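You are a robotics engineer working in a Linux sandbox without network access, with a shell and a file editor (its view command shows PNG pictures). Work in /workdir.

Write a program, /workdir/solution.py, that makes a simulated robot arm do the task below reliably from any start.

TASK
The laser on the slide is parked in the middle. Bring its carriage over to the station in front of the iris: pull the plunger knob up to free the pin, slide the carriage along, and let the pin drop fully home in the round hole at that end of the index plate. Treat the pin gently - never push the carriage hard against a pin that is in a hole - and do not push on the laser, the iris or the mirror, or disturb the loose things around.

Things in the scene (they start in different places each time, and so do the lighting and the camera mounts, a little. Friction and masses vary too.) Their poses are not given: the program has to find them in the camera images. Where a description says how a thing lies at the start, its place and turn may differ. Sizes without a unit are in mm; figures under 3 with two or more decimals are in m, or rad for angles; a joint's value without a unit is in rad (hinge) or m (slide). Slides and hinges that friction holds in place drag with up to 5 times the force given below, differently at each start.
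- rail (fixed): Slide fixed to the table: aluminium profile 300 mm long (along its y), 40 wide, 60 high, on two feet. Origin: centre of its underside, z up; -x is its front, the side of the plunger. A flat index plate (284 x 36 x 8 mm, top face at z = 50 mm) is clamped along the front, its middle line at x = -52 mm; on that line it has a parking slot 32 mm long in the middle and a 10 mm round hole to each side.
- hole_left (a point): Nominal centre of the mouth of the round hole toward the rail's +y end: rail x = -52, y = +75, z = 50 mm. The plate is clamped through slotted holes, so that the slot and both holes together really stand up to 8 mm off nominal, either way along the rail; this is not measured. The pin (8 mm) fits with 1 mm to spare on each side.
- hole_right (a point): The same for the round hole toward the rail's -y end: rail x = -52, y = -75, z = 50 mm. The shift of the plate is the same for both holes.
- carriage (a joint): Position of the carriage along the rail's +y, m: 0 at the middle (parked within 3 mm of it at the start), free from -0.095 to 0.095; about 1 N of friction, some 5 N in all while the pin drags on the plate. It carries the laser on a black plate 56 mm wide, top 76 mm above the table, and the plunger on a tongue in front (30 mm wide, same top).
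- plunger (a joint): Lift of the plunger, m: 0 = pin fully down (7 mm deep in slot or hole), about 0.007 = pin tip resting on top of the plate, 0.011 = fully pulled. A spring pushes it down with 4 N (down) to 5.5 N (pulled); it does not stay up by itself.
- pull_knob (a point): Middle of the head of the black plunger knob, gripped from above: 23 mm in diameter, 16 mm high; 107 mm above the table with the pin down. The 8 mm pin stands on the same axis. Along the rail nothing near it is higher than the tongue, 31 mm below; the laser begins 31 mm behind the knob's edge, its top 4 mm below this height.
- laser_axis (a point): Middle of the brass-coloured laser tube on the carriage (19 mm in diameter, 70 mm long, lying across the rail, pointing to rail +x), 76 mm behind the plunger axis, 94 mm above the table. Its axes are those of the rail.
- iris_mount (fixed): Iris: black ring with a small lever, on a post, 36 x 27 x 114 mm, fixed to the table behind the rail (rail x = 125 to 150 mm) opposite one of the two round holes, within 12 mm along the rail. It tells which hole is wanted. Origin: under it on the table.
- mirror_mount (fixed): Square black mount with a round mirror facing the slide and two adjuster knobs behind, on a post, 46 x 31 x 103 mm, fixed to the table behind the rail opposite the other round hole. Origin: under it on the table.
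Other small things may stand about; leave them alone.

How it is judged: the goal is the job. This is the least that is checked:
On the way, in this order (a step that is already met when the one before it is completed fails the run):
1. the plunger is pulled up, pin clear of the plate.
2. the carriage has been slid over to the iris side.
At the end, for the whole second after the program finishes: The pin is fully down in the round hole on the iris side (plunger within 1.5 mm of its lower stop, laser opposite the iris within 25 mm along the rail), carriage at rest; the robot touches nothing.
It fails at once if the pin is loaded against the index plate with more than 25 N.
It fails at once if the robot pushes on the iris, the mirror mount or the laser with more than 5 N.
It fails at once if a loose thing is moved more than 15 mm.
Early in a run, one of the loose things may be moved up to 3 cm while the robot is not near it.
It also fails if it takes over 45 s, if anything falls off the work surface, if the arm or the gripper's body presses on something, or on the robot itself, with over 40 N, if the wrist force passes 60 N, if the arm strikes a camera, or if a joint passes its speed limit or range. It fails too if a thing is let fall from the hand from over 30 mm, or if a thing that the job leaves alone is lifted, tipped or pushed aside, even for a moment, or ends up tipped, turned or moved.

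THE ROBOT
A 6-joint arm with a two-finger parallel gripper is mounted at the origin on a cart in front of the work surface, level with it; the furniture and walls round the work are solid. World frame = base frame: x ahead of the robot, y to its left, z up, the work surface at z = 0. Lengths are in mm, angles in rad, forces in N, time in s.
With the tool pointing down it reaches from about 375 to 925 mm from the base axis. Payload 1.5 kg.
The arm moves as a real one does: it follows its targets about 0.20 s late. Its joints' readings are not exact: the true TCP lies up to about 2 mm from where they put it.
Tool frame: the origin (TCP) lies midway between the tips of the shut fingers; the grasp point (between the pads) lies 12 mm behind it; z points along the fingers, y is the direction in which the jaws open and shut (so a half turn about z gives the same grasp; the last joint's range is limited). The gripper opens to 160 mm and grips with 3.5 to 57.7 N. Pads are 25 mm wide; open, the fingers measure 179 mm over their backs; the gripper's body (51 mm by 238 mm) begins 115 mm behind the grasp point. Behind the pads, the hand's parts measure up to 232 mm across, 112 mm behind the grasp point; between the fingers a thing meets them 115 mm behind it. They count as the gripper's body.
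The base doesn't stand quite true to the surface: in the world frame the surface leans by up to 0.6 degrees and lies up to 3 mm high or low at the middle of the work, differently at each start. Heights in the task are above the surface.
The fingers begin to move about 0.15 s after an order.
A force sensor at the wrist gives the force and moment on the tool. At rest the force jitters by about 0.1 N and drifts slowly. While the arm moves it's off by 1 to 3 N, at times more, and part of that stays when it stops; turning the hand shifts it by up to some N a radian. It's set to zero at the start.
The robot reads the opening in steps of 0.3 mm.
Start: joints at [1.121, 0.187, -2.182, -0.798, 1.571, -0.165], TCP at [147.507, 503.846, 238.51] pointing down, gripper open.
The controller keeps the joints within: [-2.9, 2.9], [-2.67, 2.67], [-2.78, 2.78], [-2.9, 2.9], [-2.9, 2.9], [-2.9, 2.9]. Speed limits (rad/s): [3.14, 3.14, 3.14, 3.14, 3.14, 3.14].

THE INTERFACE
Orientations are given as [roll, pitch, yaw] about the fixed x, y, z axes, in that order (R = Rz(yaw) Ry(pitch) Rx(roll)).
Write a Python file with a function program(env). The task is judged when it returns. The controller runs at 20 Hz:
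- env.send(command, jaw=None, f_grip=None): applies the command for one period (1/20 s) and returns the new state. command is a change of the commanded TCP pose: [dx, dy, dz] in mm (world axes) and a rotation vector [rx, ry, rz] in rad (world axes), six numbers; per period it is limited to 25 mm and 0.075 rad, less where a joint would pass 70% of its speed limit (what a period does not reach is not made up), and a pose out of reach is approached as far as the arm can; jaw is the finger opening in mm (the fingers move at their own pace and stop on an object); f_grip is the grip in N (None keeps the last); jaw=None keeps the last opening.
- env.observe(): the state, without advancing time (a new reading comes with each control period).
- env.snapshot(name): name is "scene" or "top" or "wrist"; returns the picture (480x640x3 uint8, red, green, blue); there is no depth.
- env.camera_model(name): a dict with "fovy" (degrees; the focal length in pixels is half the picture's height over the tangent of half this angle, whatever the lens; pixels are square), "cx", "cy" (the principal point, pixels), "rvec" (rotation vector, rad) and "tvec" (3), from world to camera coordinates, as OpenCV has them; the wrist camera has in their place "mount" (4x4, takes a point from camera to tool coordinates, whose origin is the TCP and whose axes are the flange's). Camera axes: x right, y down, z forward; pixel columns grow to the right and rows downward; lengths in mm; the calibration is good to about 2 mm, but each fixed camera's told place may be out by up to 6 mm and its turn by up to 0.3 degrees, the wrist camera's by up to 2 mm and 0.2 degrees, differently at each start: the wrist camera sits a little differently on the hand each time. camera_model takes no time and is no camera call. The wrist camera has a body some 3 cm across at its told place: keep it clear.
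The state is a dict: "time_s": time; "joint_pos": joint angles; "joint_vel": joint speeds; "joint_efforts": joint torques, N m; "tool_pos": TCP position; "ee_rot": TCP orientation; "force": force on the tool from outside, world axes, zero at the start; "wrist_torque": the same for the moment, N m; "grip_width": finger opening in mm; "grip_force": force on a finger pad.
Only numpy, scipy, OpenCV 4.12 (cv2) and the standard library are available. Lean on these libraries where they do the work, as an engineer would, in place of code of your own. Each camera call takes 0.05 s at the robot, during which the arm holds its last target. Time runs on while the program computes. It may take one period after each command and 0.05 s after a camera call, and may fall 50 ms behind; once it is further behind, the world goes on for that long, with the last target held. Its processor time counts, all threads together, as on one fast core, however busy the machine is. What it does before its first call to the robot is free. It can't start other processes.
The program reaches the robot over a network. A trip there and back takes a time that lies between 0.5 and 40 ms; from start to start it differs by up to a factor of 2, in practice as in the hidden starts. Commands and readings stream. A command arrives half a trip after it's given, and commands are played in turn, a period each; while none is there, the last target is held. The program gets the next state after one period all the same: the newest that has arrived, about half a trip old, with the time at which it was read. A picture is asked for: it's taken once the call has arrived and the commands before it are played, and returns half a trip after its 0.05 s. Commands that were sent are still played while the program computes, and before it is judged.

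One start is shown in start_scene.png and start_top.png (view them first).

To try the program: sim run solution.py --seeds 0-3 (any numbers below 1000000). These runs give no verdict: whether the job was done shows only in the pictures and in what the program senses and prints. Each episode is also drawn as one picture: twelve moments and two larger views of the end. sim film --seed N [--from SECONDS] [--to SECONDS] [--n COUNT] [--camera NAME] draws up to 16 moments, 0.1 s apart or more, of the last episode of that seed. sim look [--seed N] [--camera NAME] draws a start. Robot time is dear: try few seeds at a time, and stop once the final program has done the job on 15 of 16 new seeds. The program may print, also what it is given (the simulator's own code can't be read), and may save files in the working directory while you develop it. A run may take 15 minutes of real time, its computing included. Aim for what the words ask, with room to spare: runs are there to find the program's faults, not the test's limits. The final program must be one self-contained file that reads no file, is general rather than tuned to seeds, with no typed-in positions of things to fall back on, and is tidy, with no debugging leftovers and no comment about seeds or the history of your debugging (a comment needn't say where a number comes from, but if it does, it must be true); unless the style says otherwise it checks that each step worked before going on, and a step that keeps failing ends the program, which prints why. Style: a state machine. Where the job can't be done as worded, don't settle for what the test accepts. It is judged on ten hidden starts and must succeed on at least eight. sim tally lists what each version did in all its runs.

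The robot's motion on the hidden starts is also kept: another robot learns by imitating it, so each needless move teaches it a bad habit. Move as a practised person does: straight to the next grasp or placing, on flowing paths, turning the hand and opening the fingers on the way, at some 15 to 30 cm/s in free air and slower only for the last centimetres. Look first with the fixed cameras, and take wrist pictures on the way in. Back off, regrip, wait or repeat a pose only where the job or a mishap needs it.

View /workdir/start_scene.png

View /workdir/start_top.png

```bash
cd /workdir; ls -la; sim --help; sim run --help; sim look --help; sim film --help; nproc; python3 -c "import cv2,scipy,numpy;print(cv2.__version__,scipy.__version__,numpy.__version__)"
```

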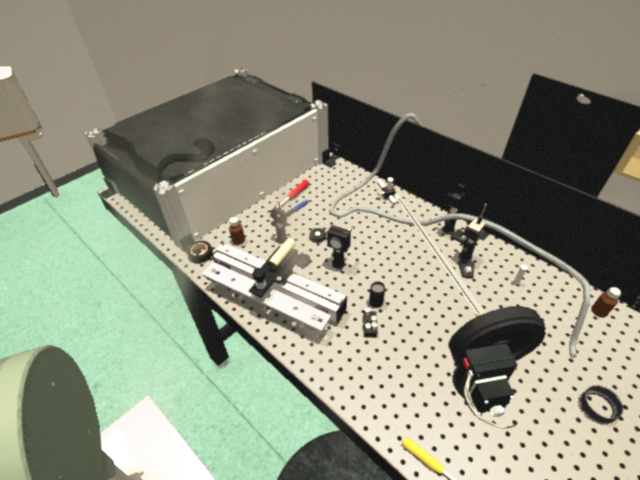

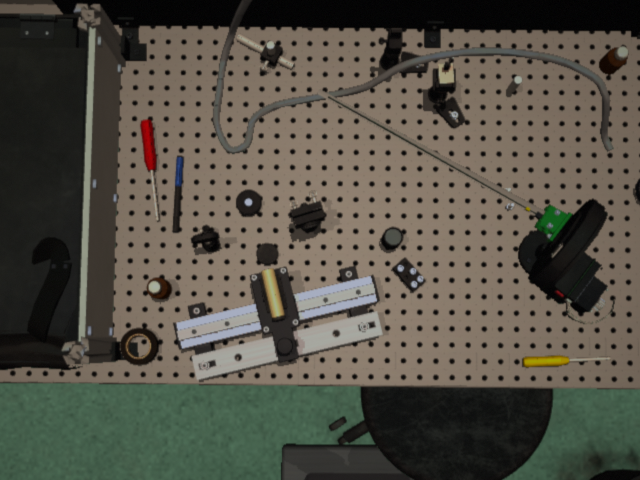

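```text
total 880
drwxr-xr-x  3 agent agent   4096 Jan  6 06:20 .
drwxr-xr-x 23 root  root    4096 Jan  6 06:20 ..
drwxr-xr-x  2 agent agent   4096 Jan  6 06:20 pics
-rw-r--r--  1 agent agent 499188 Jan  1  1970 start_scene.png
-rw-r--r--  1 agent agent 385553 Jan  1  1970 start_top.png
usage: sim [-h] {run,look,film,tally} ...

positional arguments:
  {run,look,film,tally}

options:
  -h, --help            show this help message and exit
usage: sim run [-h] [--seeds SEEDS] [--film] program

positional arguments:
  program

options:
  -h, --help     show this help message and exit
  --seeds SEEDS
  --film
usage: sim look [-h] [--seed SEED] [--camera CAMERA]

options:
  -h, --help       show this help message and exit
  --seed SEED
  --camera CAMERA
usage: sim film [-h] [--seed SEED] [--from START] [--to STOP] [--n N]
                [--camera CAMERA]

options:
  -h, --help       show this help message and exit
  --seed SEED
  --from START
  --to STOP
  --n N
  --camera CAMERA
4
4.12.0 1.16.1 2.3.5
```

```bash
cd /workdir; for s in 0 1 2 3 4 5; do sim look --seed $s --camera top; done; sim look --seed 0 --camera wrist; sim look --seed 0;  ls -la pics; sim tally
```

```text
picture: /workdir/pics/look_1.png
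picture: /workdir/pics/look_2.png
picture: /workdir/pics/look_3.png
picture: /workdir/pics/look_4.png
picture: /workdir/pics/look_5.png
picture: /workdir/pics/look_6.png
picture: /workdir/pics/look_7.png
picture: /workdir/pics/look_8.png
total 3180
drwxr-xr-x 2 agent agent   4096 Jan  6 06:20 .
drwxr-xr-x 3 agent agent   4096 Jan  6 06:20 ..
-rw-r--r-- 1 agent agent 378030 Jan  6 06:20 look_1.png
-rw-r--r-- 1 agent agent 384476 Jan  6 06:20 look_2.png
-rw-r--r-- 1 agent agent 384402 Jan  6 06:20 look_3.png
-rw-r--r-- 1 agent agent 380979 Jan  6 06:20 look_4.png
-rw-r--r-- 1 agent agent 388336 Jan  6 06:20 look_5.png
-rw-r--r-- 1 agent agent 388459 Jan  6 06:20 look_6.png
-rw-r--r-- 1 agent agent 440652 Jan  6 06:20 look_7.png
-rw-r--r-- 1 agent agent 491300 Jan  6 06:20 look_8.png
no runs yet
```

```bash
cd /workdir; python3 -c "
import cv2,numpy as np
im=[cv2.imread(f'pics/look_{i}.png') for i in range(1,9)]
print([i.shape for i in im])
cv2.imwrite('m.png',np.vstack([np.hstack(im[0:3]),np.hstack(im[3:6])]))
cv2.imwrite('m2.png',np.hstack(im[6:8]))"
```

View /workdir/m.png

View /workdir/m2.png

```text
[(480, 640, 3), (480, 640, 3), (480, 640, 3), (480, 640, 3), (480, 640, 3), (480, 640, 3), (480, 640, 3), (480, 640, 3)]
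```

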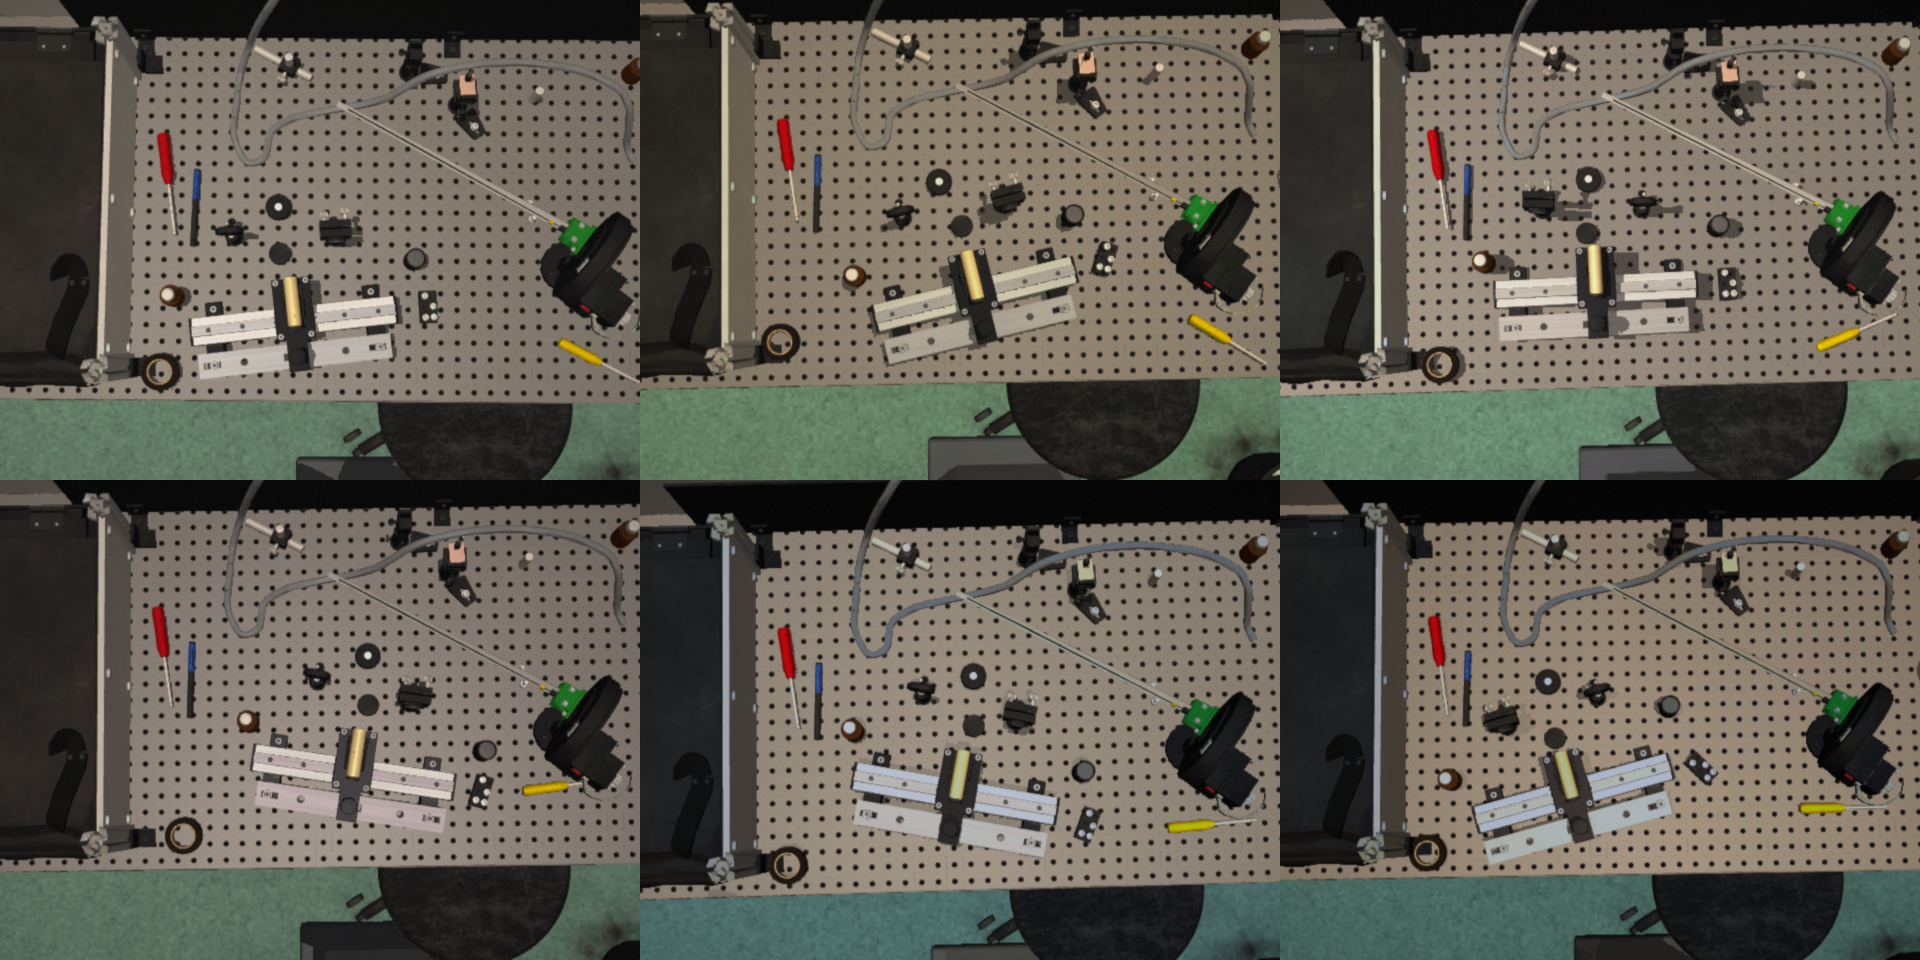

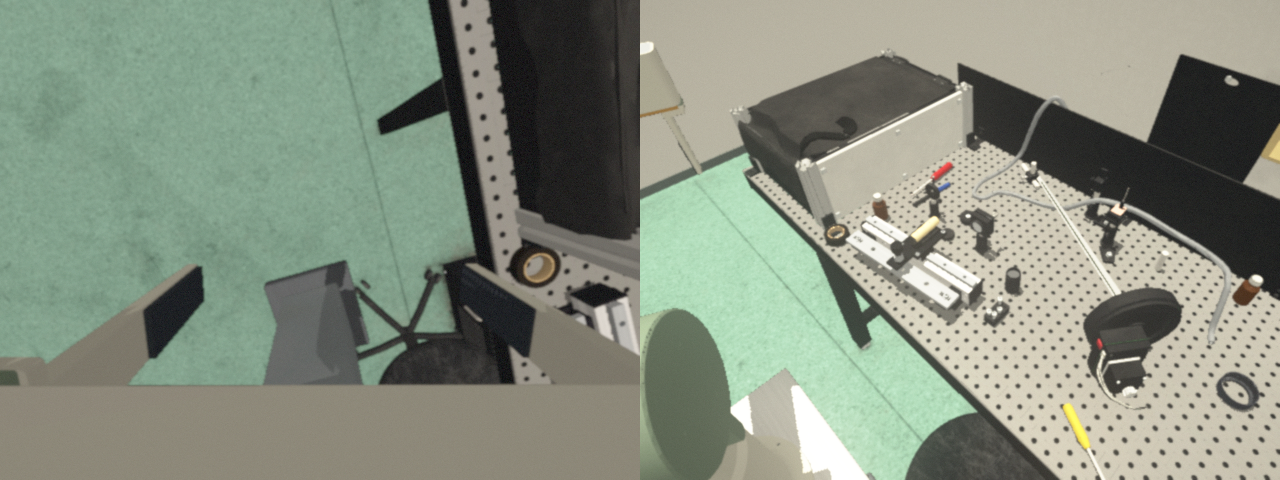

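```bash
cd /workdir; mkdir -p data; cat > probe.py <<'E'
import numpy as np, pickle, os
def program(env):
    d={'state':env.observe()}
    for n in ('top','scene','wrist'):
        d[n]=env.snapshot(n); d[n+'_m']=env.camera_model(n); print(n,d[n+'_m'])
    print(d['state'])
    k=len([f for f in os.listdir('/workdir/data') if f.startswith('s')])
    pickle.dump(d,open(f'/workdir/data/s{k}.pkl','wb'))
E
sim run probe.py --seeds 0-1; ls data
```

```text
seed 0: ran (1.5 s)
  peaks (forces smoothed over 0.04 s; joint_speed as a share of its limit): {'wrist_N': 0.41, 'joint_speed': 0.0}
  printed:
    top {'fovy': 29.477350551677628, 'cx': 322.32430037193285, 'cy': 255.83858157176226, 'rvec': array([ 2.17310629, -2.16770913,  0.09986206]), 'tvec': array([ 119.79359232,  573.25252145, 1352.59563958])}
    scene {'fovy': 60.22578717231814, 'cx': 324.62927155366964, 'cy': 238.45581967753833, 'rvec': array([ 2.21955579, -0.93657221,  0.33727267]), 'tvec': array([-313.65217592,  392.60805127,  599.21302907])}
    wrist {'fovy': 71.72610984913824, 'cx': 315.1313368363448, 'cy': 242.4405727876788, 'mount': array([[-9.05022018e-04, -9.76402352e-01, -2.15957467e-01,
             6.87125238e+01],
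           [ 9.99999285e-01, -7.14917276e-04, -9.58403821e-04,
            -9.44859136e+00],
           [ 7.81396021e-04, -2.15958180e-01,  9.76402301e-01,
            -1.98311860e+02],
           [ 0.00000000e+00,  0.00000000e+00,  0.00000000e+00,
             1.00000000e+00]])}
    {'time_s': 0.0, 'joint_pos': array([ 1.12079575,  0.19244396, -2.18945156, -0.79185092,  1.57085289,
           -0.16520193]), 'joint_vel': array([ 7.44881088e-05, -1.21259221e-03,  1.45154753e-04, -1.01932459e-03,
           -1.30107689e-03, -2.06704267e-04]), 'joint_efforts': array([-1.24905573e-01, -3.20408841e+01,  1.93784331e+01, -5.07633918e+00,
           -1.08550219e-02,  3.31802815e-03]), 'tool_pos': array([144.75251829, 498.17109084, 231.05364073]), 'ee_rot': array([-3.13837108,  0.01897687,  1.28602771]), 'force': array([0., 0., 0.]), 'wrist_torque': array([-8.32900553e-05, -1.17191769e-03,  7.08905197e-04]), 'grip_force': 0.0, 'grip_width': 159.858}
seed 1: ran (1.5 s)
  peaks (forces smoothed over 0.04 s; joint_speed as a share of its limit): {'wrist_N': 0.04, 'joint_speed': 0.0}
  printed:
    top {'fovy': 29.477350551677628, 'cx': 322.32430037193285, 'cy': 255.83858157176226, 'rvec': array([ 2.17147604, -2.21321878,  0.0764685 ]), 'tvec': array([ 113.92309381,  536.99483624, 1364.70742068])}
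    scene {'fovy': 60.22578717231814, 'cx': 324.62927155366964, 'cy': 238.45581967753833, 'rvec': array([ 2.22672362, -0.92376812,  0.35862805]), 'tvec': array([-326.32488868,  415.24896053,  577.14791135])}
    wrist {'fovy': 71.72610984913824, 'cx': 315.1313368363448, 'cy': 242.4405727876788, 'mount': array([[-9.05022018e-04, -9.76402352e-01, -2.15957467e-01,
             6.87126151e+01],
           [ 9.99999285e-01, -7.14917276e-04, -9.58403821e-04,
            -9.44951490e+00],
           [ 7.81396021e-04, -2.15958180e-01,  9.76402301e-01,
            -1.98311950e+02],
           [ 0.00000000e+00,  0.00000000e+00,  0.00000000e+00,
             1.00000000e+00]])}
    {'time_s': 0.0, 'joint_pos': array([ 1.1208789 ,  0.19250445, -2.18157832, -0.79190154,  1.57088515,
           -0.16519938]), 'joint_vel': array([-0.00062312,  0.0002426 , -0.0006602 , -0.00085856,  0.00068712,
            0.00137029]), 'joint_efforts': array([-2.81976094e-01, -3.19673573e+01,  2.15967008e+01, -4.97364906e+00,
           -1.78939545e-02,  7.83310671e-03]), 'tool_pos': array([146.48525592, 501.87710267, 234.44317665]), 'ee_rot': array([-3.13963273,  0.01121529,  1.28608876]), 'force': array([0., 0., 0.]), 'wrist_torque': array([0.01358319, 0.00905494, 0.0051183 ]), 'grip_force': 0.0, 'grip_width': 159.858}
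2 run
s0.pkl
s1.pkl
```

```bash
cd /workdir; cat > util.py <<'E'
import numpy as np, cv2, pickle
def cam(m):
    f=240/np.tan(np.radians(m['fovy'])/2); K=np.array([[f,0,m['cx']],[0,f,m['cy']],[0,0,1]])
    R=cv2.Rodrigues(np.array(m['rvec'],float))[0]; return K,R,np.array(m['tvec'],float)
def ray(m,uv):
    K,R,t=cam(m); return -R.T@t, R.T@np.linalg.solve(K,[*uv,1])
def onz(m,uv,z):
    o,d=ray(m,uv); return o+d*(z-o[2])/d[2]
def tri(rs):
    A=0;b=0
    for o,d in rs:
        d=d/np.linalg.norm(d);P=np.eye(3)-np.outer(d,d);A=A+P;b=b+P@o
    return np.linalg.solve(A,b)
E
python3 -c "
from util import *
d=pickle.load(open('data/s0.pkl','rb'))
for n in ('top','scene'): print(ray(d[n+'_m'],(320,240)))
print('box corner',tri([ray(d['top_m'],(94,371)),ray(d['scene_m'],(168,163))]))
print('box corner',tri([ray(d['top_m'],(107,28)),ray(d['scene_m'],(325,87))]))
print('knob',tri([ray(d['top_m'],(298,356)),ray(d['scene_m'],(259,246))]), onz(d['top_m'],(298,356),115))
a=cv2.resize(d['top'][180:400,160:450],None,fx=4,fy=4,interpolation=cv2.INTER_CUBIC)
b=cv2.resize(d['scene'][150:370,160:390],None,fx=4,fy=4,interpolation=cv2.INTER_CUBIC)
cv2.imwrite('m.png',np.hstack([a,b])[...,::-1])
"
```

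View /workdir/m.png

```text
(array([ 451.91675888,  113.53077212, 1395.22409538]), array([ 0.08046182, -0.00491146, -0.99690003]))
(array([ 166.71824519, -303.5890976 ,  701.46848134]), array([ 0.47244965,  0.49930912, -0.72637512]))
box corner [399.67146333 390.73738519 225.03042359]
box corner [830.5413103  375.14512687 232.20353477]
knob [409.98354718 130.37474858 178.40402036] [393.39213758 141.03126781 115.        ]
```

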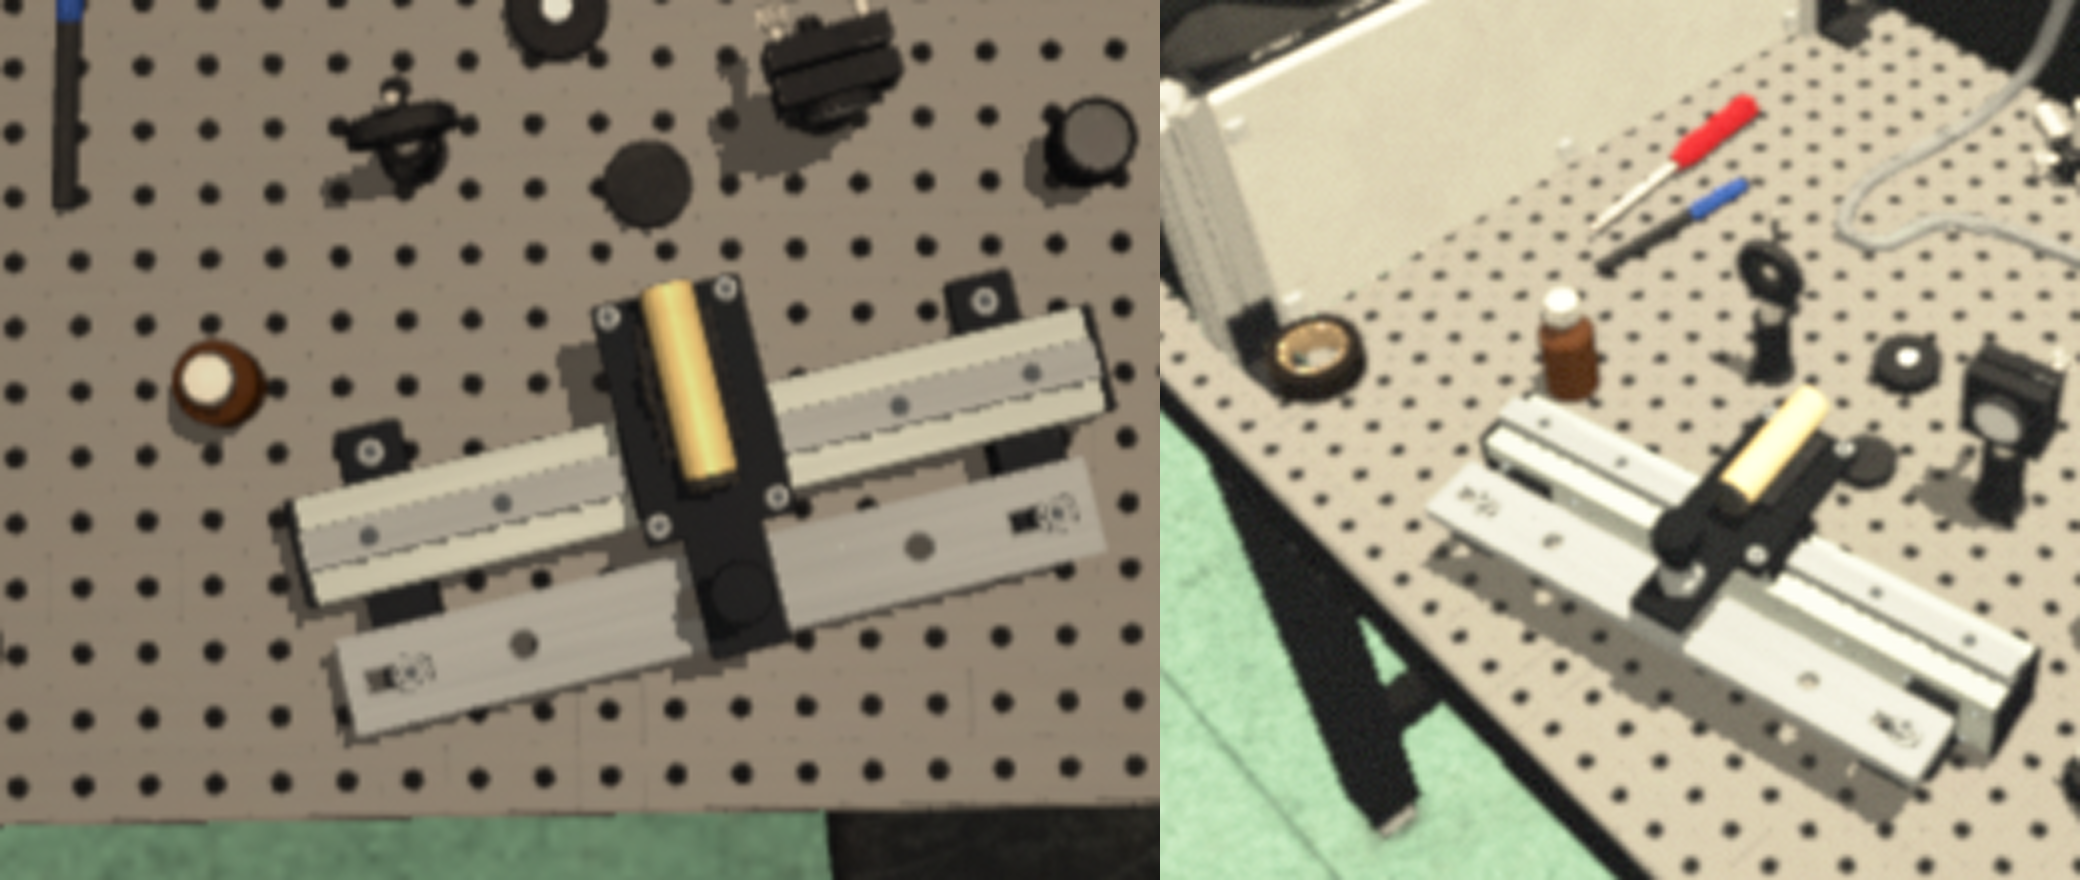

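```bash
cd /workdir; mkdir -p looks; for s in $(seq 100 139); do p=$(sim look --seed $s --camera top | awk '{print $2}'); mv $p looks/top_$s.png; done; ls looks | wc -l
cat > top.py <<'E'
import numpy as np, cv2
from util import *
def rot2(a): return np.array([[np.cos(a),-np.sin(a)],[np.sin(a),np.cos(a)]])
def rectify(img,C,origin,yaw,z,xr,yr,step):
    K,R,t=C
    A=np.zeros((3,3)); A[:2,:2]=rot2(yaw)*step; A[:2,2]=np.asarray(origin[:2])+rot2(yaw)@[xr[0],yr[0]]; A[2,2]=z
    H=K@(R@A+np.outer(t,[0,0,1]))
    size=(int(round((xr[1]-xr[0])/step))+1,int(round((yr[1]-yr[0])/step))+1)
    return cv2.warpPerspective(img,H,size,flags=cv2.INTER_LINEAR|cv2.WARP_INVERSE_MAP)
STEP=4.
def template(yaw):
    g=np.arange(-160,160.1,STEP); X,Y=np.meshgrid(g,g)
    x=np.cos(yaw)*X+np.sin(yaw)*Y; y=np.abs(-np.sin(yaw)*X+np.cos(yaw)*Y)
    tube=(abs(x-24)<33)&(y<8)
    black=(((x>-20)&(x<58)&(y<27))|((x>-68)&(x<0)&(y<14)))&~((abs(x-24)<37)&(y<12))
    metal=((abs(x)<19)|(abs(x+52)<17))&(y>32)&(y<142)
    return (0.3*tube/tube.sum()+0.7*metal/metal.sum()-black/black.sum()).astype(np.float32)
YAWS=np.radians(np.arange(-45,46,3)); T=[template(a) for a in YAWS]
def find(img,C):
    g=cv2.GaussianBlur(cv2.cvtColor(img,cv2.COLOR_RGB2GRAY),(0,0),1).astype(np.float32)
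    r=rectify(g,C,(0,0),0,70,(200,900),(-400,500),STEP)
    best=[]
    for a,k in zip(YAWS,T):
        s=cv2.filter2D(r,-1,k,borderType=cv2.BORDER_CONSTANT); _,v,_,l=cv2.minMaxLoc(s); best.append((v,a,l))
    v,a,l=max(best)
    return np.array([200+l[0]*STEP,-400+l[1]*STEP]),a,v
if __name__=='__main__':
    import glob,time
    C=cam(pickle.load(open('data/s0.pkl','rb'))['top_m']); out=[]
    for f in sorted(glob.glob('looks/top*')):
        im=cv2.imread(f)[...,::-1].copy(); t=time.time(); p,a,v=find(im,C); print(f,p,round(np.degrees(a)),round(v),round(time.time()-t,3))
        out.append(np.rot90(rectify(im,C,p,a,70,(-90,200),(-160,160),1.3))[:,::-1])
    cv2.imwrite('m.png',np.vstack([np.hstack(out[i:i+8]) for i in range(0,40,8)])[...,::-1])
E
python3 top.py
```

View /workdir/m.png

```text
40
looks/top_100.png [472. 136.] 15 102 0.063
looks/top_101.png [504.  96.] 0 130 0.061
looks/top_102.png [496.  88.] -3 112 0.059
looks/top_103.png [496.  68.] 15 123 0.058
looks/top_104.png [512. 120.] -12 129 0.061
looks/top_105.png [484. 124.] 15 116 0.059
looks/top_106.png [480. 160.] 12 114 0.06
looks/top_107.png [460.  84.] 12 120 0.06
looks/top_108.png [520.  64.] -3 126 0.059
looks/top_109.png [440. 160.] 9 124 0.058
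looks/top_110.png [456. 148.] 12 123 0.058
looks/top_111.png [452.  28.] 9 109 0.059
looks/top_112.png [452. 156.] 0 125 0.058
looks/top_113.png [480.  96.] 3 100 0.057
looks/top_114.png [496. 112.] 9 114 0.056
looks/top_115.png [448. 104.] 12 102 0.056
looks/top_116.png [472. 120.] 15 110 0.056
looks/top_117.png [480.  24.] -6 143 0.056
looks/top_118.png [468.  44.] -15 111 0.062
looks/top_119.png [492. 100.] -9 116 0.064
looks/top_120.png [508.  68.] 0 114 0.06
looks/top_121.png [484. 108.] -6 109 0.06
looks/top_122.png [488.  80.] -6 102 0.06
looks/top_123.png [500.  64.] -9 136 0.06
looks/top_124.png [452. 104.] 12 129 0.059
looks/top_125.png [532.  68.] -9 99 0.059
looks/top_126.png [496.  76.] 18 135 0.06
looks/top_127.png [492. 152.] 3 105 0.061
looks/top_128.png [480.  60.] 6 142 0.058
looks/top_129.png [476.  88.] 12 113 0.063
looks/top_130.png [488.  56.] 0 130 0.06
looks/top_131.png [516. 104.] -12 106 0.06
looks/top_132.png [480.  68.] 0 137 0.06
looks/top_133.png [452. 148.] 6 118 0.058
looks/top_134.png [444.  52.] 12 131 0.06
looks/top_135.png [480.  48.] 15 125 0.058
looks/top_136.png [520.  92.] -3 95 0.056
looks/top_137.png [488.  36.] 3 110 0.056
looks/top_138.png [448. 124.] -6 109 0.057
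looks/top_139.png [452.  28.] -15 127 0.06
```

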